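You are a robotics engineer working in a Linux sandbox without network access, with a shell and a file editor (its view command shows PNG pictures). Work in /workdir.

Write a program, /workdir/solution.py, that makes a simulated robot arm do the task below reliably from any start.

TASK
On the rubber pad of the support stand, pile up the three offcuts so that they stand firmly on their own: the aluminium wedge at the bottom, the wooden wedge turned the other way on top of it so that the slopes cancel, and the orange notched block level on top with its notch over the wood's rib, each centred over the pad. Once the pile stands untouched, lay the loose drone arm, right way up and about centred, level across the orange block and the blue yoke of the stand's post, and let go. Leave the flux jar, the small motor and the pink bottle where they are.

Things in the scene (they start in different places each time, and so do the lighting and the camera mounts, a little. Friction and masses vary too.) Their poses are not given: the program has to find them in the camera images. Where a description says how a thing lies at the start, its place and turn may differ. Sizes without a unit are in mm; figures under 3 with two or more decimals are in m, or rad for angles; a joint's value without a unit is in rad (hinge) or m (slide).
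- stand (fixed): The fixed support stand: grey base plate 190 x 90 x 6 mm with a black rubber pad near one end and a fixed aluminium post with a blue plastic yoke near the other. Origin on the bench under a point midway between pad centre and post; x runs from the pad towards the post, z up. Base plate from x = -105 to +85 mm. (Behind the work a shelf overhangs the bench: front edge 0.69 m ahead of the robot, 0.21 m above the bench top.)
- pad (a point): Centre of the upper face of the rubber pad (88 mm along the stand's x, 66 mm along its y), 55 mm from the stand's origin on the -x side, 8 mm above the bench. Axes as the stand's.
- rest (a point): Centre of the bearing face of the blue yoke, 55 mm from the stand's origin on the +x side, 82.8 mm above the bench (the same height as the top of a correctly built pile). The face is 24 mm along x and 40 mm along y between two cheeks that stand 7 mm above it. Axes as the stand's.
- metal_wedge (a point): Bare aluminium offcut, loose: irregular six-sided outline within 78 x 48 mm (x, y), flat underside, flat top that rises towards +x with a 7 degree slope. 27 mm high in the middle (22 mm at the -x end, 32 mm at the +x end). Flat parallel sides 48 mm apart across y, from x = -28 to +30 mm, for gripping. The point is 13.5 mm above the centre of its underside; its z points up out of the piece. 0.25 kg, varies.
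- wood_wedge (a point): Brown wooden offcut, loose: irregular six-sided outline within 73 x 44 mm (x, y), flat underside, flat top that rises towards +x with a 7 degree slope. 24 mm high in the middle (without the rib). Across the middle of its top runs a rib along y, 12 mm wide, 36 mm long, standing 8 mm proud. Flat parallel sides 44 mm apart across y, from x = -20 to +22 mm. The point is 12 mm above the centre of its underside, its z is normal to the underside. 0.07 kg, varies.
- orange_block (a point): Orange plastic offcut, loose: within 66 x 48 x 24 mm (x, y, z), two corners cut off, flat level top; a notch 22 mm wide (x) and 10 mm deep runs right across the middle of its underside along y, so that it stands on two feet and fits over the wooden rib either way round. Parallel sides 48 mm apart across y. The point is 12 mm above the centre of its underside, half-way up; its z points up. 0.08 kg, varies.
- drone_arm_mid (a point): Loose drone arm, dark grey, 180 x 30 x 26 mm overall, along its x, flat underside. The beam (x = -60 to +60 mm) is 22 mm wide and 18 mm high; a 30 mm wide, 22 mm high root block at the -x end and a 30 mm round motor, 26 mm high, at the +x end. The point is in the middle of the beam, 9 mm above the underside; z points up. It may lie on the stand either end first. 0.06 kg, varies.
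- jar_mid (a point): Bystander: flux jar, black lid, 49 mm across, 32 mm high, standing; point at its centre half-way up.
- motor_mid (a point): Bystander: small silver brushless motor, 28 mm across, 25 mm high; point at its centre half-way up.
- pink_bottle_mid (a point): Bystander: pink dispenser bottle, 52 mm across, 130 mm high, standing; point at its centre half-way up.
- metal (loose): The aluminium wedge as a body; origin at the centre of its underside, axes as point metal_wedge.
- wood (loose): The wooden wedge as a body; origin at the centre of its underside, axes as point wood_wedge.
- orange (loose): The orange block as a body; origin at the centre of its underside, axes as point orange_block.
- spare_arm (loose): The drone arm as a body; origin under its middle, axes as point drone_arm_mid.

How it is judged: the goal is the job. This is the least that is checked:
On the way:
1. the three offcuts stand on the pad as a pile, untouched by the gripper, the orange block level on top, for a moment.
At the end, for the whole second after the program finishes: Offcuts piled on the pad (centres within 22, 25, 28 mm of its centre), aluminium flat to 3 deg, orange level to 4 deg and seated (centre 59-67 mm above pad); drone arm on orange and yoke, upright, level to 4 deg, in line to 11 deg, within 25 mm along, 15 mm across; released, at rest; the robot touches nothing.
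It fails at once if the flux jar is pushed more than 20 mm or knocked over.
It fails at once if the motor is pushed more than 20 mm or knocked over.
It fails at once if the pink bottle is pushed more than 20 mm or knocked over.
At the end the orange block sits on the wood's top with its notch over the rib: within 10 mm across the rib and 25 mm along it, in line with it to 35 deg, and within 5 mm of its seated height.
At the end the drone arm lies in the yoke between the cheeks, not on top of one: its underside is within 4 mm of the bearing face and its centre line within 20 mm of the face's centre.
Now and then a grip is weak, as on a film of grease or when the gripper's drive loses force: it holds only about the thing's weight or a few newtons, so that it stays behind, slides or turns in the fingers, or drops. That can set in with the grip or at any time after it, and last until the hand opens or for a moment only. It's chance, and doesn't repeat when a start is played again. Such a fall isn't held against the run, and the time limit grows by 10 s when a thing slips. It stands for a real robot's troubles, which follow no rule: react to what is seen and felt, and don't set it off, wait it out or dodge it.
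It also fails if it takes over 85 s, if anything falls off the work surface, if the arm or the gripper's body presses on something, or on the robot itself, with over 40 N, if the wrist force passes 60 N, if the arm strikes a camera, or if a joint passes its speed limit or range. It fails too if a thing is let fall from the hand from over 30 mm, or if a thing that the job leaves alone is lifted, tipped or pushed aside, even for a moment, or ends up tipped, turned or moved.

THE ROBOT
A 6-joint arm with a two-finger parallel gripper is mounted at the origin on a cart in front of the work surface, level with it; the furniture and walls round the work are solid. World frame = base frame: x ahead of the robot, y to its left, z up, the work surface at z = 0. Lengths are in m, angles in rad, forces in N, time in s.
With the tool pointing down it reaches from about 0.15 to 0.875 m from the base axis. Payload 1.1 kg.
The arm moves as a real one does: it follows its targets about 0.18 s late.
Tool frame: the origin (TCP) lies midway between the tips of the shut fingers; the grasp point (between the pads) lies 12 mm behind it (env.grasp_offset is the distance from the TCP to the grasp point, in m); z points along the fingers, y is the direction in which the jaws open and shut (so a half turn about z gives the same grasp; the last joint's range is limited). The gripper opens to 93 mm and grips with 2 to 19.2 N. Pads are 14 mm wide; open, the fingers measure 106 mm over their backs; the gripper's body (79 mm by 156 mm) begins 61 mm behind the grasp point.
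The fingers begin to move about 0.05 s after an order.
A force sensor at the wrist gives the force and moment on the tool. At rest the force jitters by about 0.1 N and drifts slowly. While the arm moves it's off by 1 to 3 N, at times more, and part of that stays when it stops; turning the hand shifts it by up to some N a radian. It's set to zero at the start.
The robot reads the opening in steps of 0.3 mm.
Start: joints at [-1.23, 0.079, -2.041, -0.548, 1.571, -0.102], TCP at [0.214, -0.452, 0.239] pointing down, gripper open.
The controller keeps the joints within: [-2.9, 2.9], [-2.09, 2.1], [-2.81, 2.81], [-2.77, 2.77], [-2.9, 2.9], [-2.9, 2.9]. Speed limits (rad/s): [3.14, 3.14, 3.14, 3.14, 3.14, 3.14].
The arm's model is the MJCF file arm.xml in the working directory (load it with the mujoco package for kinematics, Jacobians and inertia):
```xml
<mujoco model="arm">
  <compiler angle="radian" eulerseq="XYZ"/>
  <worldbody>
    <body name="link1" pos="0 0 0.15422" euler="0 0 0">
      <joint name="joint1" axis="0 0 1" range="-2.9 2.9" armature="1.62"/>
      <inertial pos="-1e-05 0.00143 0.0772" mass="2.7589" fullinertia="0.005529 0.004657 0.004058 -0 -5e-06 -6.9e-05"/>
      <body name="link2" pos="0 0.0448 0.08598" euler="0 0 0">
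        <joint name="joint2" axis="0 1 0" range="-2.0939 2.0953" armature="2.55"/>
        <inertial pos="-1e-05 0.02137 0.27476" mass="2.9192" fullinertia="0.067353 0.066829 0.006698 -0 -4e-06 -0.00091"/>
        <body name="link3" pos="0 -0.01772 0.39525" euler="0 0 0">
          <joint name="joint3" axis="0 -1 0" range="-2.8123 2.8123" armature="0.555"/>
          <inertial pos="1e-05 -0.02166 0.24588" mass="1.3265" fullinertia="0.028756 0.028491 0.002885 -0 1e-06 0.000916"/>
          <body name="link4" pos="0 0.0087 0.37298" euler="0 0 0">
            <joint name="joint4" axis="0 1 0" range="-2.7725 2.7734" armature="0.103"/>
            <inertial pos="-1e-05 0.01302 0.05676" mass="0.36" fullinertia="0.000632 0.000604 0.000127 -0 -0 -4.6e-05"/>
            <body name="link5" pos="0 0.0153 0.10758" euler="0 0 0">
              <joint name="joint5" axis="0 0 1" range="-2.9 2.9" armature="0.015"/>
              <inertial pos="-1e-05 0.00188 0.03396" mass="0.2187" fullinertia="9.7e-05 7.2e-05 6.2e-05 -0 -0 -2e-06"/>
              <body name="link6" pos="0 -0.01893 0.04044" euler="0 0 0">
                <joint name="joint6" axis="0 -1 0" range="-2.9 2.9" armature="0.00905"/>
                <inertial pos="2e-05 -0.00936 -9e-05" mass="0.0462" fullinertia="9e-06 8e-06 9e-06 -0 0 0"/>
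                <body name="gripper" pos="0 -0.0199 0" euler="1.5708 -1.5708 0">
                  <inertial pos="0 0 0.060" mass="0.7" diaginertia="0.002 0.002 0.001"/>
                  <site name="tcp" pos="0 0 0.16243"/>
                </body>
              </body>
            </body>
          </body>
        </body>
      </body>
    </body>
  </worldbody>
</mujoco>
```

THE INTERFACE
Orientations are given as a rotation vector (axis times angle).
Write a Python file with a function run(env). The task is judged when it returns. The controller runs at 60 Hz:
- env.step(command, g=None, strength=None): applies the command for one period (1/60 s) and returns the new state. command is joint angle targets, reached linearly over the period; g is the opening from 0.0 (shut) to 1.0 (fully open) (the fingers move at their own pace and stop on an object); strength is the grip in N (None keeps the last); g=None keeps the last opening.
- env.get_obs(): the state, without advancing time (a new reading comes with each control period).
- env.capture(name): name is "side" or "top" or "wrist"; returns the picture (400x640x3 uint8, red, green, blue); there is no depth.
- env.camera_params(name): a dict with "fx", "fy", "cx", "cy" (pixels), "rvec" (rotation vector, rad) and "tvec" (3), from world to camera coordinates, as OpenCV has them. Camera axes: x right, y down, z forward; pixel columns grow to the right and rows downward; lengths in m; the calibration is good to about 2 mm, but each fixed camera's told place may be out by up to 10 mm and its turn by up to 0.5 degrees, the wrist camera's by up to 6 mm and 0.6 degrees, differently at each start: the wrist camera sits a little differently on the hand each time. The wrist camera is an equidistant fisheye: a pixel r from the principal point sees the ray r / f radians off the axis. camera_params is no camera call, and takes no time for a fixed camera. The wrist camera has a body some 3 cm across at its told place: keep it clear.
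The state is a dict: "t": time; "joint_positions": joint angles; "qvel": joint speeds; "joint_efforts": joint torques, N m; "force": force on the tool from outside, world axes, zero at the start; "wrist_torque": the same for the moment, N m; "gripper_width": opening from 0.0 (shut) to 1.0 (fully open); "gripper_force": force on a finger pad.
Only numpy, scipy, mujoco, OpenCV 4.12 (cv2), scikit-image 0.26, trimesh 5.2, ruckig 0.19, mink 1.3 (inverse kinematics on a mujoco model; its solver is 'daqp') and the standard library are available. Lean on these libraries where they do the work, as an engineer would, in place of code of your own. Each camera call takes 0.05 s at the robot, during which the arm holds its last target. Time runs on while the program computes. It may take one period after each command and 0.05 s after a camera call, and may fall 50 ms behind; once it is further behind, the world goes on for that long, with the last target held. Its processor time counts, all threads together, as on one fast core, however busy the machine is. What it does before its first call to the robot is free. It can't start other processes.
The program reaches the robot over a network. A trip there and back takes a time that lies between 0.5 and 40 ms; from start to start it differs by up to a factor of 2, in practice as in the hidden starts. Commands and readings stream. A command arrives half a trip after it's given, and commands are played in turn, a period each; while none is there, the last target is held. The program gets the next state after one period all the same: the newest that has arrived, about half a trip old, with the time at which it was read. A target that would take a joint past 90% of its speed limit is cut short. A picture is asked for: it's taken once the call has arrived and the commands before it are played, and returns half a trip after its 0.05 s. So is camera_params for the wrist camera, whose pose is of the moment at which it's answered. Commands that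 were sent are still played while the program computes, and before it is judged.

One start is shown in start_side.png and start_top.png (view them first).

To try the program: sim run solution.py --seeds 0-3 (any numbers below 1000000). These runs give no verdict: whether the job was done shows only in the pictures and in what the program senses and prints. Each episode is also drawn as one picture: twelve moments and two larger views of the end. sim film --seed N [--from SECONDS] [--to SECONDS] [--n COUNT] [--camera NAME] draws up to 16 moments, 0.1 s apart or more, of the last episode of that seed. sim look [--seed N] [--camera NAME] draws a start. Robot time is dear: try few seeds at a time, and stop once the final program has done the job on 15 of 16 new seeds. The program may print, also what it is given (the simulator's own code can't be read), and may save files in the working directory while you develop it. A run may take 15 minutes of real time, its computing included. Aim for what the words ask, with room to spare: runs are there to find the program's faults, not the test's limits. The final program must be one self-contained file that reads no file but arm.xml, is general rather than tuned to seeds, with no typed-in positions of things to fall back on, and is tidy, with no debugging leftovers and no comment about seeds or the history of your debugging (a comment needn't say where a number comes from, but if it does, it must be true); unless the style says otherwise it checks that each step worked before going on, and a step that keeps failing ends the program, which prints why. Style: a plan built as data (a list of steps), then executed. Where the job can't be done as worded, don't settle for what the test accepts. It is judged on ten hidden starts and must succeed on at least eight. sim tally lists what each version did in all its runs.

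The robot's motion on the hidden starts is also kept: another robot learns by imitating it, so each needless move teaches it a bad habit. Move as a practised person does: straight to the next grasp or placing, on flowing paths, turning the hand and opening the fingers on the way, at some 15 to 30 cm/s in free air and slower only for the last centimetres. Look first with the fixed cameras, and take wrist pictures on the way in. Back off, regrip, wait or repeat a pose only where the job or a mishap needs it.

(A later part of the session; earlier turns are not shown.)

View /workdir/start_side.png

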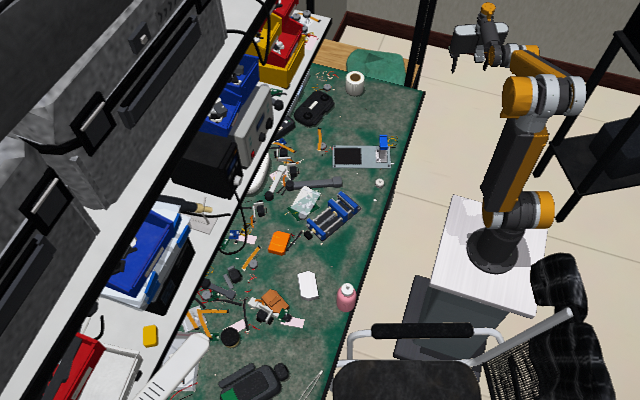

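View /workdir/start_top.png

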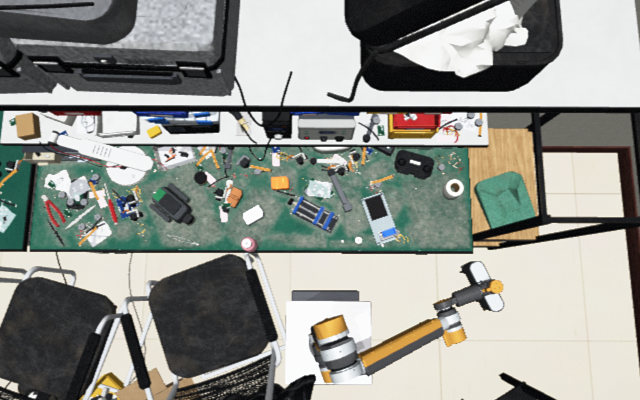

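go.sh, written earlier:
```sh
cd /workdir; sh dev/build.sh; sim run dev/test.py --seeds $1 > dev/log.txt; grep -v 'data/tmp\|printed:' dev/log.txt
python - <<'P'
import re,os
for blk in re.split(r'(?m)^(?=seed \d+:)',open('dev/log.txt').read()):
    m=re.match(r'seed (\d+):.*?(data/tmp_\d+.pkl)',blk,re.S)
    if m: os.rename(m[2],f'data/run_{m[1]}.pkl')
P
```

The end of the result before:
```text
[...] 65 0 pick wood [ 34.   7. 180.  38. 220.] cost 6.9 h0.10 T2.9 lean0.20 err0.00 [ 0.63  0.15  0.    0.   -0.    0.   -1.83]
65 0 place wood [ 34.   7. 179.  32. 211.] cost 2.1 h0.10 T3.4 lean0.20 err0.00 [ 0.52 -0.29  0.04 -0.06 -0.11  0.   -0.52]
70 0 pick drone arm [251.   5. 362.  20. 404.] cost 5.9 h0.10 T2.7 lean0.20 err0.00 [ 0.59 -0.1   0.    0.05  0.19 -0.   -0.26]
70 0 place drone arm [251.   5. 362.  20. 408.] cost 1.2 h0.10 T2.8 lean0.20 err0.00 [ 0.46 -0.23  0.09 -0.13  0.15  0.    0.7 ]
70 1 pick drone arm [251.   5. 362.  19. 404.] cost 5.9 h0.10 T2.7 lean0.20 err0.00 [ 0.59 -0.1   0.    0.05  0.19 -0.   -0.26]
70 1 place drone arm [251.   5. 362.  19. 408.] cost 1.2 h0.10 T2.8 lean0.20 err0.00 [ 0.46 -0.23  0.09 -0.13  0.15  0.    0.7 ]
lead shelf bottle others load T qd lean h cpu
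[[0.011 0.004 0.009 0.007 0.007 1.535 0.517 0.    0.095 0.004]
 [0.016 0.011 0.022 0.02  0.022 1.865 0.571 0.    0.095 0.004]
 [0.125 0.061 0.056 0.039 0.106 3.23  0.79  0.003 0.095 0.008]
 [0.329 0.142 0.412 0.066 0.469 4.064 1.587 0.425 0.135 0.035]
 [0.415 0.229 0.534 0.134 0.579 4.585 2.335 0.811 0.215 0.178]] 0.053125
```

```bash
cd /workdir; sed -i 's/SHELF_FRONT - 0.012/SHELF_FRONT - 0.016/' dev/p4_motion.py; rm data/run_*; S="29 39 40 41 48 73 75"; sh dev/go.sh $(echo $S|tr ' ' ,) | grep -v drawn; python dev/sum.py $S | cut -c1-200 | grep -v '^withdraw\|^survey'; python dev/ends.py $S
```

View /workdir/pics/e.png

```text
seed 29: ran (33.58 s, 0.64 s of it while the program computed)
  peaks (forces smoothed over 0.04 s; joint_speed as a share of its limit): {'wrist_N': 5.83, 'joint_speed': 0.3}
    Done after 31.7 s: the pile stands and the drone arm lies across it.
seed 39: ran (44.44 s, 4.16 s of it while the program computed)
  peaks (forces smoothed over 0.04 s; joint_speed as a share of its limit): {'wrist_N': 12.48, 'joint_speed': 0.45}
    13.6 s, place: the grip on the wood went weak.
    18.7 s, place: the grip on the wood went weak.
    Done after 42.5 s: the pile stands and the drone arm lies across it.
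seed 40: ran (34.74 s, 0.49 s of it while the program computed)
  peaks (forces smoothed over 0.04 s; joint_speed as a share of its limit): {'wrist_N': 8.1, 'joint_speed': 0.38}
    Done after 33.0 s: the pile stands and the drone arm lies across it.
seed 41: ran (32.4 s, 0.49 s of it while the program computed)
  peaks (forces smoothed over 0.04 s; joint_speed as a share of its limit): {'wrist_N': 4.53, 'joint_speed': 0.4}
    Done after 30.6 s: the pile stands and the drone arm lies across it.
seed 48: ran (33.77 s, 0.59 s of it while the program computed)
  peaks (forces smoothed over 0.04 s; joint_speed as a share of its limit): {'wrist_N': 6.38, 'joint_speed': 0.61}
    Done after 32.0 s: the pile stands and the drone arm lies across it.
seed 73: ran (30.03 s, 0.49 s of it while the program computed)
  peaks (forces smoothed over 0.04 s; joint_speed as a share of its limit): {'wrist_N': 7.05, 'joint_speed': 0.61}
    Done after 28.2 s: the pile stands and the drone arm lies across it.
seed 75: ran (35.1 s, 0.83 s of it while the program computed)
  peaks (forces smoothed over 0.04 s; joint_speed as a share of its limit): {'wrist_N': 4.94, 'joint_speed': 0.44}
    Done after 33.2 s: the pile stands and the drone arm lies across it.
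7 run
== seed 29 end 31.7
pick metal 0.342 h0.175 cost 15.625 w 0.076 lean 0.4 0.38,0.56/0 0.63,0.73/16 |grip 75.754 19.523 |off [ 0.011 -0.229 -9.442] [-0.2 0. -0.2]
place metal 5.108 h0.215 cost 3.241 |SHIFTED metal 0.293 0.708 0.71,0.77/16 0.78,0.88/42 0.87,0.90/78 |touch 10.192 0.365
check metal 10.342 0.86,0.93/78 |seat [ 0.2 -0.5 -0. -0.2 0.2] on stand [-54.8 -0.5 8. ]
pick wood 10.408 h0.115 cost 1.294 w 0.044 lean 0.0 0.79,0.92/80 0.80,0.89/80 |grip 43.889 14.805 |off [-0.23 -0.618 -7.549] [-0. 0. 0.1]
place wood 13.875 h0.115 cost 0.177 0.92,0.99/80 0.93,0.99/80 0.90,0.98/80 |touch 17.775 -0.179
check wood 17.925 0.91,0.99/80 |seat [ 0.3 -0.1 -0.4 0.1 0.1] on stand [-53.5 0.8 34.8]
pick orange 17.992 h0.095 cost 5.627 w 0.048 lean 0.2 0.96,1.00/17 0.92,0.99/22 0.86,0.97/37 |grip 47.797 14.458 |off [ 0.75 -0.145 -8.053] [ 0. -0. 0.]
place orange 21.45 h0.095 cost 1.416 0.83,0.98/43 0.86,0.98/48 0.87,0.98/54 |touch 25.283 0.3
check orange 25.433 0.89,0.99/58 |seat [ 0.6 -0.1 0.2 0.3 0.2] on stand [-56.8 0.4 58.7]
pick drone arm 25.5 h0.095 cost 0.718 w 0.022 lean 0.001 0.65,0.87/81 0.64,0.86/81 |grip 21.945 15.876 |off [-0.181 -0.461 -4.806] [-0. 0. 0.]
place drone arm 27.917 h0.095 cost 0.1 0.59,0.85/81 0.59,0.82/81 0.60,0.78/81 |touch 30.75 0.823
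check drone arm 31.667 0.58,0.69/81 |seat [ 0.8 -0.1 0.2 0. 0.1] on stand [-0.8 0.1 83. ]
== seed 39 end 42.4
pick metal 0.367 h0.095 cost 5.125 w 0.048 lean 0.0 0.86,0.90/25 0.78,0.88/53 |grip 47.797 14.84 |off [-0.161 -0.473 -9.289] [-0. 0. -0.]
place metal 4.617 h0.095 cost 7.748 0.82,0.94/70 0.74,0.90/70 0.74,0.86/70 |touch 8.842 -0.851
check metal 8.992 0.91,0.99/70 |seat [-0.3 0.1 -0.4 0.3 0. ] on stand [-55.3 0.1 7.6]
pick wood 9.067 h0.155 cost 9.317 w 0.071 lean 0.002 0.33,0.37/20 0.32,0.39/20 0.31,0.36/20 |grip 71.245 20.206 |off [-0.335 0.074 -7.83 ] [ 0. -0. 0.3]
place wood 13.408 h0.155 cost 2.957
take_stock wood 13.642
park wood 13.642 h0.0 cost 0.005 |touch 14.125 2.785
take_stock wood 14.275 0.32,0.40/20 0.42,0.54/0 |RELOCATED 0.424 [ 0.573 0.409 -0.001] [0.001 0.001 1. ] 0.51,0.58/0 |RELOCATED 0.514 [ 0.573 0.41 -0.001] [ 0. -0. 1.] |seat [-0.3 0.2 -0.5 0.3 0. ] on
pick wood 15.708 h0.0 cost 6.382 w 0.071 lean 0.0 0.52,0.59/5 0.50,0.56/11 |grip 70.944 19.17 |off [-0.033 -0.126 -7.805] [-0. 0. -0.]
place wood 18.45 h0.155 cost 0.177
take_stock wood 18.667
park wood 18.667 h0.0 cost 0.0 |touch 19.1 1.928
take_stock wood 19.25 0.35,0.50/11 0.43,0.51/0 |RELOCATED 0.43 [ 0.574 0.409 -0.001] [-0. 0.001 1. ] 0.51,0.58/0 |RELOCATED 0.511 [ 0.573 0.409 -0. ] [-0.001 -0. 1. ] |seat [-0.4 -0. -0.7 0.3 0. ] on 
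pick wood 20.65 h0.0 cost 6.38 w 0.071 lean 0.001 0.51,0.59/4 0.49,0.56/9 |grip 70.944 19.31 |off [-0.009 -0.125 -7.936] [-0. 0. 0.]
place wood 23.567 h0.155 cost 0.177 0.84,0.97/29 0.83,0.96/47 0.85,0.98/65 |touch 28.225 -0.554
check wood 28.375 0.85,0.98/91 |seat [ 0.4 0.1 -0.2 -0.1 0. ] on stand [-53.9 -0.4 34. ]
pick orange 28.442 h0.095 cost 2.688 w 0.048 lean 0.002 0.85,0.91/69 0.87,0.91/87 0.88,0.98/87 |grip 47.797 15.086 |off [-0.24 -0.147 -7.84 ] [ 0. -0. 0.]
place orange 31.867 h0.095 cost 0.515 0.96,0.99/87 0.96,1.00/87 0.87,0.97/87 |touch 35.425 1.712
check orange 35.575 0.93,0.99/87 |seat [ 0.5 -0.1 0.8 0.1 0. ] on stand [-57.3 -0.6 59. ]
pick drone arm 35.65 h0.095 cost 1.236 w 0.022 lean 0.004 0.78,0.88/76 0.67,0.84/76 0.66,0.76/76 |grip 21.945 15.154 |off [-0.037 -0.18 -5.077] [-0. 0. 0.]
place drone arm 38.342 h0.095 cost 0.441 0.66,0.85/76 0.73,0.91/76 0.71,0.89/76 |touch 41.475 0.319
check drone arm 42.392 0.68,0.79/76 |seat [ 0.7 0. 0.1 -0.1 0. ] on stand [-0.7 -0. 82.9]
   FORCE DROPS [(13.62, 19.2, 10.7), (13.64, 10.7, 6.1), (18.65, 19.0, 10.7), (18.67, 10.7, 6.0)]
== seed 40 end 32.9
pick metal 0.342 h0.095 cost 4.486 w 0.048 lean 0.0 0.77,0.90/19 0.67,0.82/37 |grip 47.797 14.778 |off [-0.152 -0.364 -9.295] [-0.1 0. -0. ]
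place metal 4.425 h0.135 cost 4.02 0.85,0.97/57 0.67,0.76/72 0.77,0.86/72 |touch 8.883 -0.427
check metal 9.033 0.95,0.99/72 |seat [ 0.2 0. -0.2 0. 0.1] on stand [-55.2 -0. 7.8]
pick wood 9.1 h0.095 cost 3.39 w 0.044 lean 0.0 0.51,0.67/72 0.85,0.97/72 0.78,0.89/72 |grip 43.889 14.71 |off [ 0.259 -0.245 -7.615] [-0.1 0. 0. ]
place wood 12.633 h0.135 cost 1.692 0.91,0.99/72 0.92,0.99/72 0.93,0.99/72 |touch 16.6 0.554
check wood 16.75 0.85,0.98/72 |seat [-0. -0.1 0.2 -0.1 0.1] on stand [-56.6 -0.9 34.9]
pick orange 16.817 h0.095 cost 5.408 w 0.048 lean 0.4 0.35,0.39/1 0.59,0.63/2 |grip 47.797 14.701 |off [-1.467 0.146 -8.258] [ 0. 0. -0.]
place orange 21.175 h0.095 cost 0.958 0.96,1.00/4 0.99,1.00/7 0.95,0.99/9 |touch 25.792 0.778
check orange 25.942 0.98,1.00/12 |seat [ 0.5 0.1 0.3 -0. 0. ] on stand [-54.5 -0.2 58.6]
pick drone arm 26.008 h0.095 cost 0.213 w 0.022 lean 0.001 0.81,0.93/55 0.63,0.85/66 |grip 21.945 15.891 |off [-0.097 -0.224 -4.961] [-0. 0. 0.]
place drone arm 28.825 h0.095 cost 0.111 0.52,0.82/67 0.59,0.80/76 0.61,0.77/76 |touch 31.975 0.391
check drone arm 32.892 0.73,0.84/76 |seat [ 1.4 0. 0.2 -0. 0. ] on stand [-1.4 -0. 83. ]
== seed 41 end 30.6
pick metal 0.375 h0.095 cost 2.602 w 0.048 lean 0.0 0.90,0.97/39 0.85,0.98/71 0.77,0.89/71 |grip 47.797 15.096 |off [-0.114 -0.224 -9.252] [-0.1 0. 0. ]
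place metal 4.7 h0.095 cost 2.485 0.88,0.98/71 0.82,0.92/71 0.85,0.93/71 |touch 8.675 0.06
check metal 8.825 0.93,0.99/71 |seat [-0.1 0.3 0.3 0. 0. ] on stand [-55.1 0.3 8.3]
pick wood 8.9 h0.095 cost 0.349 w 0.044 lean 0.0 0.95,0.99/86 |grip 43.889 15.319 |off [ 0.051 0.314 -7.66 ] [ 0. -0. 0.]
place wood 12.275 h0.095 cost 0.146 0.93,0.99/86 0.90,0.97/86 0.94,0.99/86 |touch 16.017 0.339
check wood 16.167 0.80,0.88/86 |seat [ 0.8 -0.4 0.2 -0.2 0. ] on stand [-54.5 0.4 35.2]
pick orange 16.233 h0.095 cost 7.651 w 0.066 lean 0.4 0.95,0.99/32 0.93,0.99/44 |grip 65.834 13.955 |off [-1.631 -0.113 -8.072] [-0. 0. 0.]
place orange 19.742 h0.095 cost 0.385 0.97,1.00/51 0.97,1.00/58 0.94,0.97/66 |touch 23.333 0.722
check orange 23.483 0.90,0.95/73 |seat [ 0.3 -0.3 0.3 -0.1 0.1] on stand [-57.3 0.2 59.2]
pick drone arm 23.55 h0.095 cost 21.947 w 0.022 lean 0.2 0.75,0.92/83 0.80,0.94/83 |grip 21.945 15.321 |off [ 1.444 -0.119 -5.633] [ 0. -0. 0.]
place drone arm 26.408 h0.095 cost 0.853 0.63,0.78/83 0.75,0.86/83 0.72,0.77/83 |touch 29.633 0.65
check drone arm 30.55 0.78,0.89/83 |seat [ 0.2 -0.2 0.3 0. 0.1] on stand [-0.2 0.2 83.1]
== seed 48 end 31.9
pick metal 0.358 h0.095 cost 4.772 w 0.048 lean 0.0 0.94,0.99/32 |grip 47.797 15.315 |off [-0.074 0.203 -9.116] [ 0. -0. 0.]
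place metal 4.308 h0.135 cost 7.146 0.87,0.97/52 0.62,0.72/62 0.73,0.83/81 |touch 8.583 -0.667
check metal 8.733 0.94,0.99/81 |seat [ 0.1 0.1 -0.3 -0. 0.1] on stand [-55.1 -0.1 7.7]
pick wood 8.8 h0.095 cost 18.252 w 0.071 lean 0.0 0.93,0.99/44 |grip 70.944 20.03 |off [-0.06 0.244 -7.671] [ 0. -0. 0.]
place wood 12.692 h0.095 cost 14.534 0.83,0.96/69 0.87,0.98/86 0.87,0.98/86 |touch 16.875 0.264
check wood 17.025 0.87,0.98/86 |seat [-0.5 0.2 0. 0. 0.1] on stand [-58.2 0.7 34.7]
pick orange 17.092 h0.095 cost 5.151 w 0.066 lean 0.2 0.73,0.76/6 0.70,0.74/14 |grip 65.834 13.992 |off [ 1.013 0.094 -7.757] [-0. 0. 0.]
place orange 21.25 h0.095 cost 1.117 0.70,0.86/19 0.72,0.86/24 0.72,0.87/27 |touch 25.708 0.838
check orange 25.858 0.76,0.89/32 |seat [ 0.4 -0.1 0.3 0.4 0.1] on stand [-56. 0.6 58.8]
pick drone arm 25.925 h0.095 cost 1.499 w 0.022 lean 0.001 0.75,0.87/77 0.75,0.85/77 |grip 21.945 15.072 |off [-0.044 -0.023 -4.875] [-0. 0. 0.1]
place drone arm 28.275 h0.095 cost 0.392 0.71,0.89/77 0.71,0.90/77 0.68,0.85/77 |touch 31.008 0.52
check drone arm 31.925 0.73,0.87/77 |seat [ 0.8 -0.1 0.1 0.1 0. ] on stand [-0.8 0.1 82.9]
== seed 73 end 28.1
pick metal 0.317 h0.095 cost 2.48 w 0.048 lean 0.0 0.74,0.84/0 0.94,0.99/20 |grip 47.797 15.079 |off [ 0.984 0.428 -9.303] [ 0. -0. 0.1]
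place metal 4.45 h0.095 cost 4.333 0.77,0.93/30 0.52,0.56/34 0.72,0.87/40 |touch 8.15 -0.646
check metal 8.3 0.87,0.97/66 |seat [-0.5 0.1 -0. 0. 0.1] on stand [-55.5 0.1 8. ]
pick wood 8.367 h0.095 cost 5.317 w 0.044 lean 0.001 0.91,0.99/88 0.96,1.00/88 0.96,1.00/88 |grip 43.889 15.012 |off [-0.099 0.132 -7.683] [ 0. -0. 0.]
place wood 11.65 h0.095 cost 2.625 0.91,0.99/88 0.86,0.97/88 0.91,0.99/88 |touch 15.267 0.437
check wood 15.417 0.90,0.97/88 |seat [-0.1 -0.3 0.1 0.1 0.1] on stand [-53.2 1. 35. ]
pick orange 15.483 h0.095 cost 1.797 w 0.048 lean 0.001 0.83,0.87/54 0.97,1.00/60 |grip 47.797 15.47 |off [ 0.175 -0.056 -7.802] [-0. 0. 0.]
place orange 18.517 h0.095 cost 0.878 0.93,0.99/69 0.90,0.99/74 0.92,0.99/74 |touch 21.833 1.372
check orange 21.983 0.90,0.98/74 |seat [-0.3 0.3 0.8 0.1 0. ] on stand [-56.4 1.5 59.4]
pick drone arm 22.05 h0.095 cost 1.982 w 0.022 lean 0.002 0.71,0.83/72 0.60,0.75/72 0.54,0.68/72 |grip 21.945 16.055 |off [ 0.005 -0.024 -5.011] [ 0. -0. 0.]
place drone arm 24.333 h0.095 cost 0.552 0.63,0.75/72 0.59,0.72/72 0.52,0.70/72 |touch 27.2 0.725
check drone arm 28.117 0.69,0.83/72 |seat [ 1. -0.3 0.2 0.2 0. ] on stand [-1. 0.3 83. ]
== seed 75 end 33.1
pick metal 0.325 h0.095 cost 11.694 w 0.048 lean 0.4 0.88,0.96/0 h0.095 cost 11.555 w 0.076 lean 0.4 0.83,0.91/22 0.87,0.98/52 |grip 76.055 19.17 |off [ 0.962 0.062 -9.348] [ 0.1 -0. 0.1]
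place metal 6.233 h0.095 cost 4.439 0.83,0.97/84 0.84,0.94/84 0.78,0.87/84 |touch 10.858 -0.091
check metal 11.008 0.87,0.96/84 |seat [-0. -0.3 -0.2 -0.1 0.3] on stand [-55. -0.3 7.8]
pick wood 11.083 h0.095 cost 2.312 w 0.044 lean 0.0 0.59,0.60/19 0.44,0.49/19 0.42,0.45/20 |grip 43.889 16.072 |off [-0.183 0.179 -7.85 ] [ 0. 0. -0.]
place wood 15.117 h0.095 cost 0.248 0.87,0.95/32 0.93,0.99/48 0.90,0.97/63 |touch 19.392 -0.028
check wood 19.542 0.93,0.99/80 |seat [ 0.3 -0.3 -0.1 -0.2 0.1] on stand [-53.6 1.1 35.3]
pick orange 19.617 h0.095 cost 0.344 w 0.048 lean 0.002 0.95,0.99/41 0.93,0.99/49 |grip 47.797 16.36 |off [-0.072 0.218 -7.789] [ 0. -0. 0.]
place orange 23.175 h0.095 cost 0.15 0.91,0.99/59 0.92,0.99/73 0.89,0.94/73 |touch 26.942 1.457
check orange 27.092 0.92,0.99/73 |seat [ 0.6 -0.5 0.5 -0.1 0. ] on stand [-56.5 1.6 59.3]
pick drone arm 27.158 h0.095 cost 0.609 w 0.022 lean 0.001 0.85,0.97/75 0.86,0.96/75 |grip 21.945 14.659 |off [ 0.079 -0.321 -4.814] [ 0. -0. 0.]
place drone arm 29.417 h0.095 cost 0.349 0.74,0.90/75 0.73,0.91/75 0.59,0.74/75 |touch 32.233 0.671
check drone arm 33.15 0.75,0.84/75 |seat [-0.2 -0.1 0.1 0.1 0. ] on stand [ 0.2 0.1 82.9]
```

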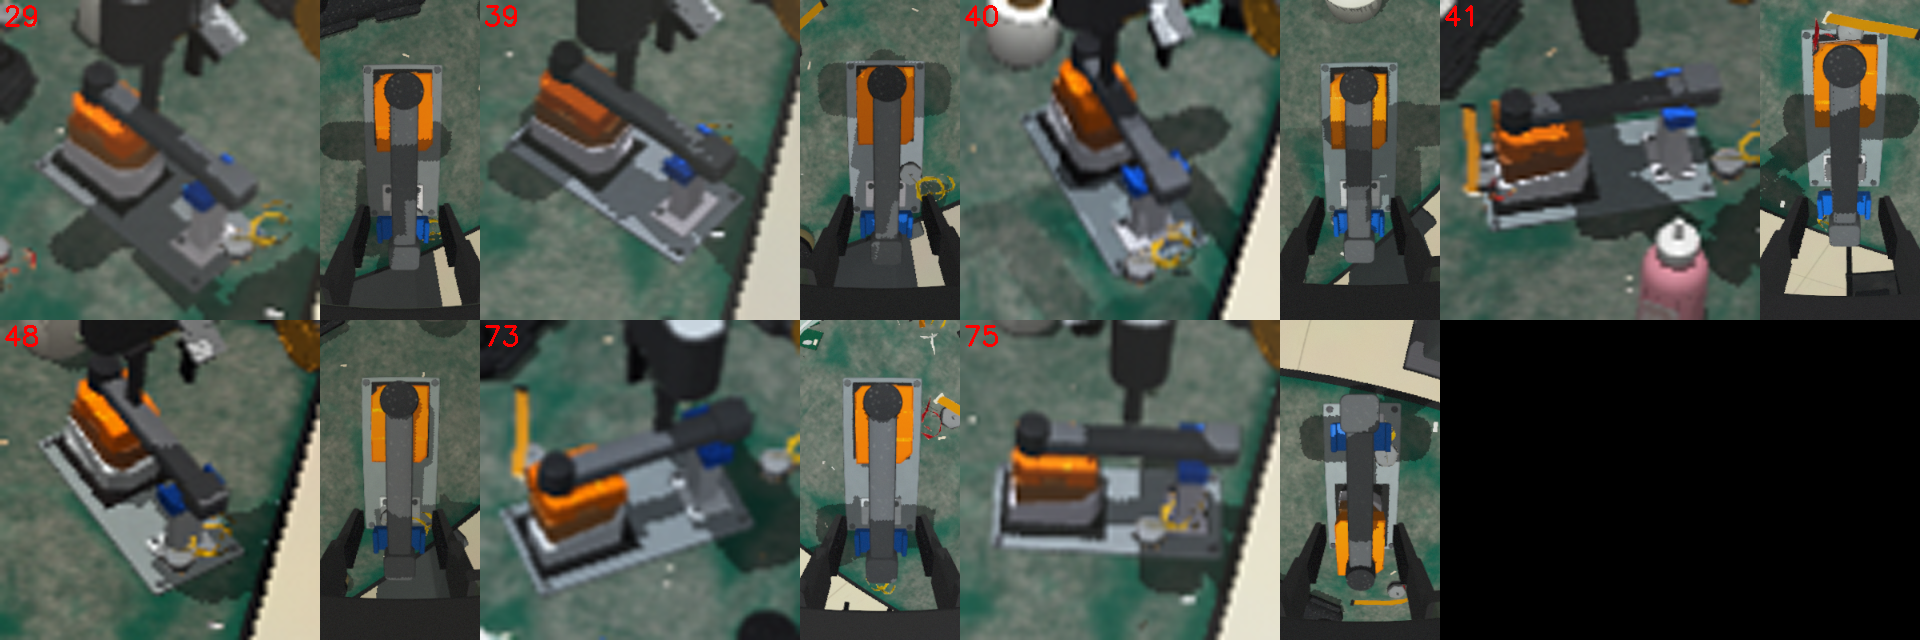

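```bash
cd /workdir; PYTHONPATH=dev python - <<'E'
from ed import *
ed('p5_job','''            if lying and tracker.quality[name] and tracker.confirm(self.look(), name) and tracker.quality[name] > 0.4:
''','''            as_before = min(0.45, 0.85 * tracker.quality[name])
            if lying and as_before and tracker.confirm(self.look(), name) and tracker.quality[name] > as_before:
''')
E
cat > dev/fa.py <<'E'
_step0 = _Env.step
def _step(s, q, g=None, strength=None):
    if not hasattr(s, 'n'): s.n = s.k = 0
    s.k = s.k + 1 if g == 0 else 0
    s.n += s.k == 1
    behind = s.n in (3, 7) and 14 < s.k < 34
    o = dict(_step0(s, q, 0.6 if behind else g, strength))
    if behind: o['gripper_width'], o['gripper_force'] = s.w, 19.
    else: s.w = o['gripper_width']
    if s.n in (1, 5) and s.k > 95 or s.n == 8 and s.k > 45: o['gripper_force'] = 4.
    return o
_Env.step = _step
E
cat > dev/fc.py <<'E'
def _tumble(job, name):
    sc = job.scene; orig = sc.parking
    for k in range(2 if name == 'wood' else 1):
        def parking(n, T, levelling=1):
            P = orig(n, pose(T[:3, 3], .6 * X))[0]; spot = apply(P, MIDDLES[n])
            ups = [T[:3, 1], -T[:3, 1]] if k == 0 else [-T[:3, 2]]
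            return [resting(n, rot(y * Z) @ rot(swing(u, Z)) @ T[:3, :3], spot) for u in ups for y in np.arange(8) * np.pi / 4]
        sc.parking = parking; sc.is_next = lambda n: False
        job.pick(name); job.park(name)
        del sc.parking, sc.is_next
        w = to_waypoint(job.robot.target) * (1, 1, 0, 0, 0, 0, 1) + (0.01, -.04, .1, 0, 0, 0, 0); job.move(from_waypoint(w), .06)
    note('TUMBLED', job.poses[name][:3, 3], job.poses[name][:3, 2])
    job.tracker.put(name, pose(w[:3] + (0, .01, -.004)), SEATED)
    raise Mishap('TEST tumbled')
_run1 = _run
def _run(env):
    import os
    name = open('dev/which').read().strip(); pk = Job.pick; done = []
    def pick(job, n):
        if n == name and not done: done.append(1); _tumble(job, n)
        return pk(job, n)
    Job.pick = pick; PLAN[:] = [Step(pick, s.thing) if s.action is pk else s for s in PLAN]
    _run1(env)
E
rm data/run_*; FAULT=fa.py sh dev/go.sh 7 | grep -v drawn; i=8; for n in metal wood orange; do echo $n > dev/which; FAULT=fc.py sh dev/go.sh $((i+22))|grep -v drawn; i=$((i+1)); done; python dev/sum.py 7 30 31 32 | cut -c1-250
```

```text
seed 7: ran (43.86 s, 1.12 s of it while the program computed)
  peaks (forces smoothed over 0.04 s; joint_speed as a share of its limit): {'wrist_N': 4.32, 'joint_speed': 0.36}
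    6.1 s, place: the grip on the metal went weak.
    15.6 s, place: the grip on the wood went weak.
    15.8 s, park: the wood slipped out of the fingers.
    26.2 s, place: the grip on the orange went weak.
    34.1 s, place: the grip on the drone arm went weak.
    34.3 s, park: the drone arm slipped out of the fingers.
    36.5 s, place: the grip on the drone arm went weak.
    Done after 42.0 s: the pile stands and the drone arm lies across it.
1 run
seed 30: ran (45.13 s, 1.36 s of it while the program computed)
  peaks (forces smoothed over 0.04 s; joint_speed as a share of its limit): {'wrist_N': 33.61, 'joint_speed': 0.54}
    8.1 s, pick: the hand bumped into something.
    14.4 s, pick: the hand bumped into something.
    24.1 s, place: the grip on the wood went weak.
    Done after 43.3 s: the pile stands and the drone arm lies across it.
1 run
seed 31: ran (11.92 s, 1.3 s of it while the program computed)
  peaks (forces smoothed over 0.04 s; joint_speed as a share of its limit): {'wrist_N': 5.97, 'joint_speed': 0.39}
    8.9 s, pick: the wood lies where the hand cannot take it.
    9.2 s, pick: the wood lies where the hand cannot take it.
    9.5 s, pick: the wood lies where the hand cannot take it.
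    9.8 s, pick: the wood lies where the hand cannot take it.
    10.1 s, pick: the wood lies where the hand cannot take it.
    Giving up on 'pick wood': the wood lies where the hand cannot take it.
1 run
seed 32: ran (52.96 s, 2.42 s of it while the program computed)
  peaks (forces smoothed over 0.04 s; joint_speed as a share of its limit): {'wrist_N': 6.62, 'joint_speed': 0.54}
    28.0 s, pick: TEST tumbled.
    Done after 51.1 s: the pile stands and the drone arm lies across it.
1 run
== seed 7 end 41.9
survey bench 0.0
pick metal 0.308 h0.095 cost 4.451 w 0.048 lean 0.0 0.86,0.92/32 0.88,0.97/63 0.71,0.80/88 |grip 47.797 15.225 |off [-0.24 -0.107 -9.322] [-0.1 0. -0. ]
place metal 4.625 h0.095 cost 4.315 0.86,0.98/88
take_stock metal 6.125
park metal 6.125 h0.095 cost 0.134 |touch 7.808 1.77
take_stock metal 7.958 0.88,0.97/88
pick metal 8.025 h0.0 cost 3.924 w 0.048 lean 0.0 |grip 47.797 16.852 |off [ -0.786 -0.161 -10.698] [ 0. -0. 0.1]
place metal 8.292 h0.095 cost 3.917 0.91,0.99/88 0.84,0.97/88 0.84,0.91/88 |touch 11.675 0.388
check metal 11.825 0.93,0.99/88 |seat [ 0.1 -0.2 0.2 -0.1 0. ] on stand [-55.1 0.2 8.2]
pick wood 11.892 h0.095 cost 5.083 w 0.044 lean 0.2 0.85,0.96/86 0.90,0.97/86 0.96,1.00/86 |grip 43.889 14.885 |off [ 0.414 -0.241 -7.671] [ 0. -0. 0.]
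place wood 15.225 h0.095 cost 1.878
take_stock wood 15.625
park wood 15.625 h0.0 cost 0.472
take_stock wood 15.792 0.91,0.99/0 |RELOCATED 0.909 [ 0.426 0.22 -0. ] [-0.003 0. 1. ] |seat [ 0.1 -1.2 0.1 0. 0.1] on stand [-55.1 1.2 8.1]
pick wood 16.192 h0.0 cost 4.16 w 0.044 lean 0.2 |grip 43.889 16.117 |off [ 0.594 -0.051 -8.081] [-0. 0. 0.]
place wood 17.292 h0.095 cost 1.882 0.87,0.98/44 0.89,0.98/92 0.86,0.97/92 |touch 21.133 0.819
check wood 21.283 0.75,0.90/92 |seat [-0.7 0.5 -0.1 0. 0.2] on stand [-58.1 1.5 35.1]
pick orange 21.35 h0.095 cost 0.672 w 0.048 lean 0.001 0.82,0.95/66 0.94,0.99/74 |grip 47.797 15.259 |off [-0.076 0.155 -7.846] [ 0. -0. 0.]
place orange 24.75 h0.095 cost 0.364 0.92,0.99/74
take_stock orange 26.25
park orange 26.25 h0.0 cost 0.191 |touch 27.883 1.609
take_stock orange 28.033 0.94,0.99/74 |seat [ 0.2 0.5 0. -0.1 0.2] on stand [-57.3 1.3 35.2]
pick orange 28.158 h0.0 cost 0.359 w 0.048 lean 0.0 |grip 47.797 15.681 |off [ 0.406 -0.2 -9.972] [-0.1 0. 0. ]
place orange 28.442 h0.095 cost 0.356 0.95,0.99/74 0.92,0.96/74 0.89,0.97/74 |touch 31.208 1.489
check orange 31.358 0.93,0.99/74 |seat [-0.4 0.2 0.7 0.1 0. ] on stand [-54.9 1.4 59.5]
pick drone arm 31.425 h0.095 cost 1.025 w 0.022 lean 0.004 0.77,0.95/72 0.83,0.94/72 |grip 21.945 14.414 |off [-0.213 -0.069 -4.914] [ 0. 0. -0.]
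place drone arm 33.658 h0.095 cost 0.554
take_stock drone arm 34.058
park drone arm 34.058 h0.0 cost 0.0
take_stock drone arm 34.308 0.88,0.98/0 |RELOCATED 0.882 [ 0.441 -0.172 0.001] [ 0.004 -0.004 1. ] |seat [-0.5 -0.3 0.7 0. 0.1] on stand [-54.8 1.1 59.6]
pick drone arm 34.65 h0.0 cost 0.555 w 0.022 lean 0.004 |grip 21.945 14.795 |off [-0.071 -0.051 -5.34 ] [-0. 0. 0.]
place drone arm 35.8 h0.095 cost 0.554 0.77,0.93/11
take_stock drone arm 36.467
park drone arm 36.467 h0.0 cost 0.169 |touch 38.05 1.585
take_stock drone arm 38.2 0.83,0.97/18 |seat [-0.5 -0.4 0.7 0. 0.1] on stand [-54.7 1.1 59.7]
pick drone arm 38.333 h0.0 cost 0.555 w 0.022 lean 0.004 |grip 21.945 15.369 |off [-0.323 -0.242 -7.329] [-0.1 0. 0.1]
place drone arm 38.6 h0.095 cost 0.554 0.78,0.91/28 0.70,0.88/34 |touch 40.992 2.374
withdraw drone arm 41.142
check drone arm 41.892 0.76,0.89/56 |seat [ 0.1 -0.2 0.3 0.3 0. ] on stand [-0.1 0.2 83.1]
== seed 30 end 43.2
survey bench 0.0
pick metal 0.333 h0.095 cost 35.362 w 0.076 lean 0.6 0.82,0.93/6 0.57,0.89/12 0.66,0.90/25 |grip 76.055 19.129 |off [ 0.973 -0.236 -9.472] [-0. 0. 0.] h0.095 cost 21.637 |touch 7.575 8.015
take_stock metal 8.108 0.92,0.96/0 |RELOCATED 0.918 [0.551 0.215 0.023] [ 0.505 -0.863 -0.02 ]
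pick metal 8.175 h0.0 cost 16.012 w 0.076 lean 0.803 |grip 76.355 19.797 |off [ -1.368 -1.262 -10.1 ] [-0.1 0. -0.2]
park metal 10.05 h0.0 cost 3.195 |touch 13.617 2.827
take_stock metal 13.767 0.69,0.85/23
pick metal 13.883 h0.0 cost 1.491 w 0.048 lean 0.011
take_stock metal 14.417
pick metal 14.417 h0.0 cost 1.491 w 0.048 lean 0.011 |grip 47.797 18.946 |off [ 0.315 -0.247 -9.876] [-0. 0. 0.]
place metal 17.067 h0.095 cost 0.377 0.79,0.97/44 0.65,0.79/58 0.70,0.84/69 |touch 20.433 0.24
check metal 20.567 0.84,0.90/93 |seat [-0.2 0. -0.5 -0.5 0. ] on stand [-55.2 0. 7.5]
pick wood 20.633 h0.095 cost 0.203 w 0.044 lean 0.0 0.78,0.97/81 0.79,0.96/81 0.79,0.91/81 |grip 43.889 14.549 |off [-0.037 -0.279 -7.666] [-0. 0. 0.]
place wood 23.9 h0.095 cost 0.086
take_stock wood 24.117
park wood 24.117 h0.0 cost 0.0 |touch 24.567 1.859
take_stock wood 24.7 0.87,0.98/81 |seat [-2.4 -2.6 -0.4 -0.9 0.2] on stand [-57.4 -2.6 7.6]
pick wood 24.833 h0.0 cost 0.086 w 0.044 lean 0.001 |grip 43.889 14.212 |off [ -0.103 0.884 -10.223] [ 0.1 0. -0. ]
place wood 25.117 h0.095 cost 0.084 0.90,0.99/81 0.90,0.99/81 0.91,0.99/81 |touch 28.767 0.174
check wood 28.917 0.91,0.99/81 |seat [ 0.1 -0.8 -0. 0.2 0. ] on stand [-55.6 -0.5 34.6]
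pick orange 28.983 h0.095 cost 0.262 w 0.048 lean 0.0 0.53,0.56/2 0.62,0.73/2 0.74,0.92/3 |grip 47.797 15.03 |off [-0.076 -0.233 -7.696] [-0. 0. 0.]
place orange 32.733 h0.095 cost 0.14 0.95,0.99/12 0.94,0.99/21 0.94,0.99/31 |touch 36.825 0.91
check orange 36.975 0.93,0.99/38 |seat [ 0.4 -0.2 0.3 -0.1 0. ] on stand [-58.4 1.6 58.6]
pick drone arm 37.042 h0.095 cost 1.626 w 0.022 lean 0.003 0.68,0.86/52 0.59,0.75/55 0.73,0.83/64 |grip 21.945 14.299 |off [-0.187 0.038 -5.06 ] [-0. 0. 0.]
place drone arm 39.308 h0.095 cost 0.711 0.75,0.87/68 0.79,0.93/69 0.78,0.92/71 |touch 42.283 -0.462
withdraw drone arm 42.433
check drone arm 43.2 0.82,0.92/71 |seat [ 0.4 -0.2 0.2 -0.1 0. ] on stand [-0.4 0.2 83. ]
   FORCE DROPS [(10.0, 7.9, 0.0), (24.1, 19.0, 10.7), (24.12, 10.7, 6.0)]
== seed 31 end 8.8
survey bench 0.0
pick metal 0.342 h0.115 cost 5.648 w 0.048 lean 0.0 0.80,0.93/13 0.88,0.97/45 |grip 47.797 18.979 |off [-0.684 -0.415 -8.834] [ 0.1 -0. 0. ]
place metal 4.642 h0.095 cost 6.295 0.85,0.97/64 0.78,0.88/87 0.79,0.87/87 |touch 8.667 -0.978
check metal 8.817 0.87,0.95/87 |seat [ 0.3 -0. -0.3 -0.3 0.1] on stand [-55.3 0. 7.7]
pick wood 8.892
take_stock wood 8.892 |seat [ 0.2 -0. -0.4 -0.3 0.2] on stand [-55.2 0. 7.6]
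pick wood 9.15
take_stock wood 9.15 |seat [ 0.2 0. -0.5 -0.3 0.3] on stand [-55.2 -0. 7.5]
pick wood 9.542
take_stock wood 9.542 |seat [ 0.2 0. -0.5 -0.3 0.4] on stand [-55.2 -0. 7.5]
pick wood 9.783
take_stock wood 9.783 |seat [ 0.2 0.1 -0.5 -0.3 0.4] on stand [-55.2 -0.1 7.5]
pick wood 10.067
take_stock wood 10.067 |seat [ 0.1 0.1 -0.6 -0.3 0.5] on stand [-55.1 -0.1 7.4]
== seed 32 end 51.0
survey bench 0.0
pick metal 0.358 h0.095 cost 4.707 w 0.048 lean 0.0 0.65,0.78/3 0.55,0.79/11 0.67,0.86/14 |grip 47.797 19.01 |off [-0.636 0.251 -9.285] [-0.1 0. 0. ]
place metal 4.883 h0.095 cost 4.768 0.82,0.97/32 0.88,0.98/56 0.83,0.96/78 |touch 9.25 -0.472
check metal 9.4 0.92,0.99/78 |seat [ 0.1 -0.1 -0.3 0.2 0.1] on stand [-55.1 0.1 7.7]
pick wood 9.483 h0.095 cost 4.573 w 0.044 lean 0.0 0.42,0.53/73 0.54,0.70/73 0.92,0.99/73 |grip 43.889 19.009 |off [-0.177 0.113 -8.001] [ 0.1 -0. 0. ]
place wood 13.85 h0.095 cost 2.283 0.92,0.99/73 0.91,0.99/73 0.89,0.97/73 |touch 18.525 0.104
check wood 18.675 0.88,0.96/73 |seat [-0.3 0.2 0.1 -0.1 0. ] on stand [-57.5 1.4 35.3]
pick orange 18.75 h0.095 cost 15.007 w 0.066 lean 0.8 0.69,0.71/15 0.71,0.76/16 |grip 65.834 18.995 |off [ 2.57 0.244 -8.796] [ 0. 0. -0.] h0.0 cost 0.628 |touch 25.858 1.705
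TUMBLED [0.524 0.212 0.026] [-0.151  0.989 -0.001]
take_stock orange 27.958 0.38,0.48/0 |RELOCATED 0.376 [ 0.517 0.231 -0. ] [-0. 0. 1.] 0.83,0.90/0 |RELOCATED 0.835 [0.524 0.213 0.024] [-0.149 0.989 0.004] |seat [ 1.2 -0.9 0.1 0.4 0.1] on stand [-57.1 0.6 35. ]
pick orange 29.417 h0.0 cost 13.788 w 0.066 lean 0.8 0.74,0.88/3 |grip 65.834 18.978 |off [ -0.528 0.111 -11.08 ] [ 0. -0. 0.]
park orange 32.4 h0.0 cost 0.665 |touch 35.833 1.383
take_stock orange 35.983 0.34,0.38/3 0.43,0.47/0 |RELOCATED 0.431 [0.539 0.212 0. ] [0. 0.003 1. ] 0.88,0.96/0 |RELOCATED 0.882 [0.529 0.216 0. ] [ 0.001 -0.001 1. ] |seat [ 1.2 -0.9 0.1 0.4 0.1] on stand [-57.1 0.6 35. ]
pick orange 38.242 h0.0 cost 1.954 w 0.048 lean 0.001 0.90,0.96/15 |grip 47.797 19.012 |off [ 0.264 -0.008 -8.104] [-0. 0. -0.]
place orange 40.55 h0.095 cost 0.381 0.93,0.99/26 0.94,0.99/36 0.94,0.99/48 |touch 44.25 0.606
check orange 44.4 0.94,0.99/59 |seat [ 0.4 -0.1 0.2 0. 0. ] on stand [-55.7 0.9 59.6]
pick drone arm 44.483 h0.095 cost 1.699 w 0.022 lean 0.2 0.69,0.91/48 0.62,0.83/57 |grip 21.644 19.008 |off [-1.37 -0.09 -5.026] [-0. 0. -0.]
place drone arm 46.95 h0.095 cost 0.188 0.60,0.80/68 0.51,0.79/79 0.56,0.79/79 |touch 50.067 -0.233
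withdraw drone arm 50.217
check drone arm 50.983 0.77,0.90/79 |seat [ 0.4 -0.2 -0. -0.1 0.1] on stand [-0.4 0.2 82.8]
```

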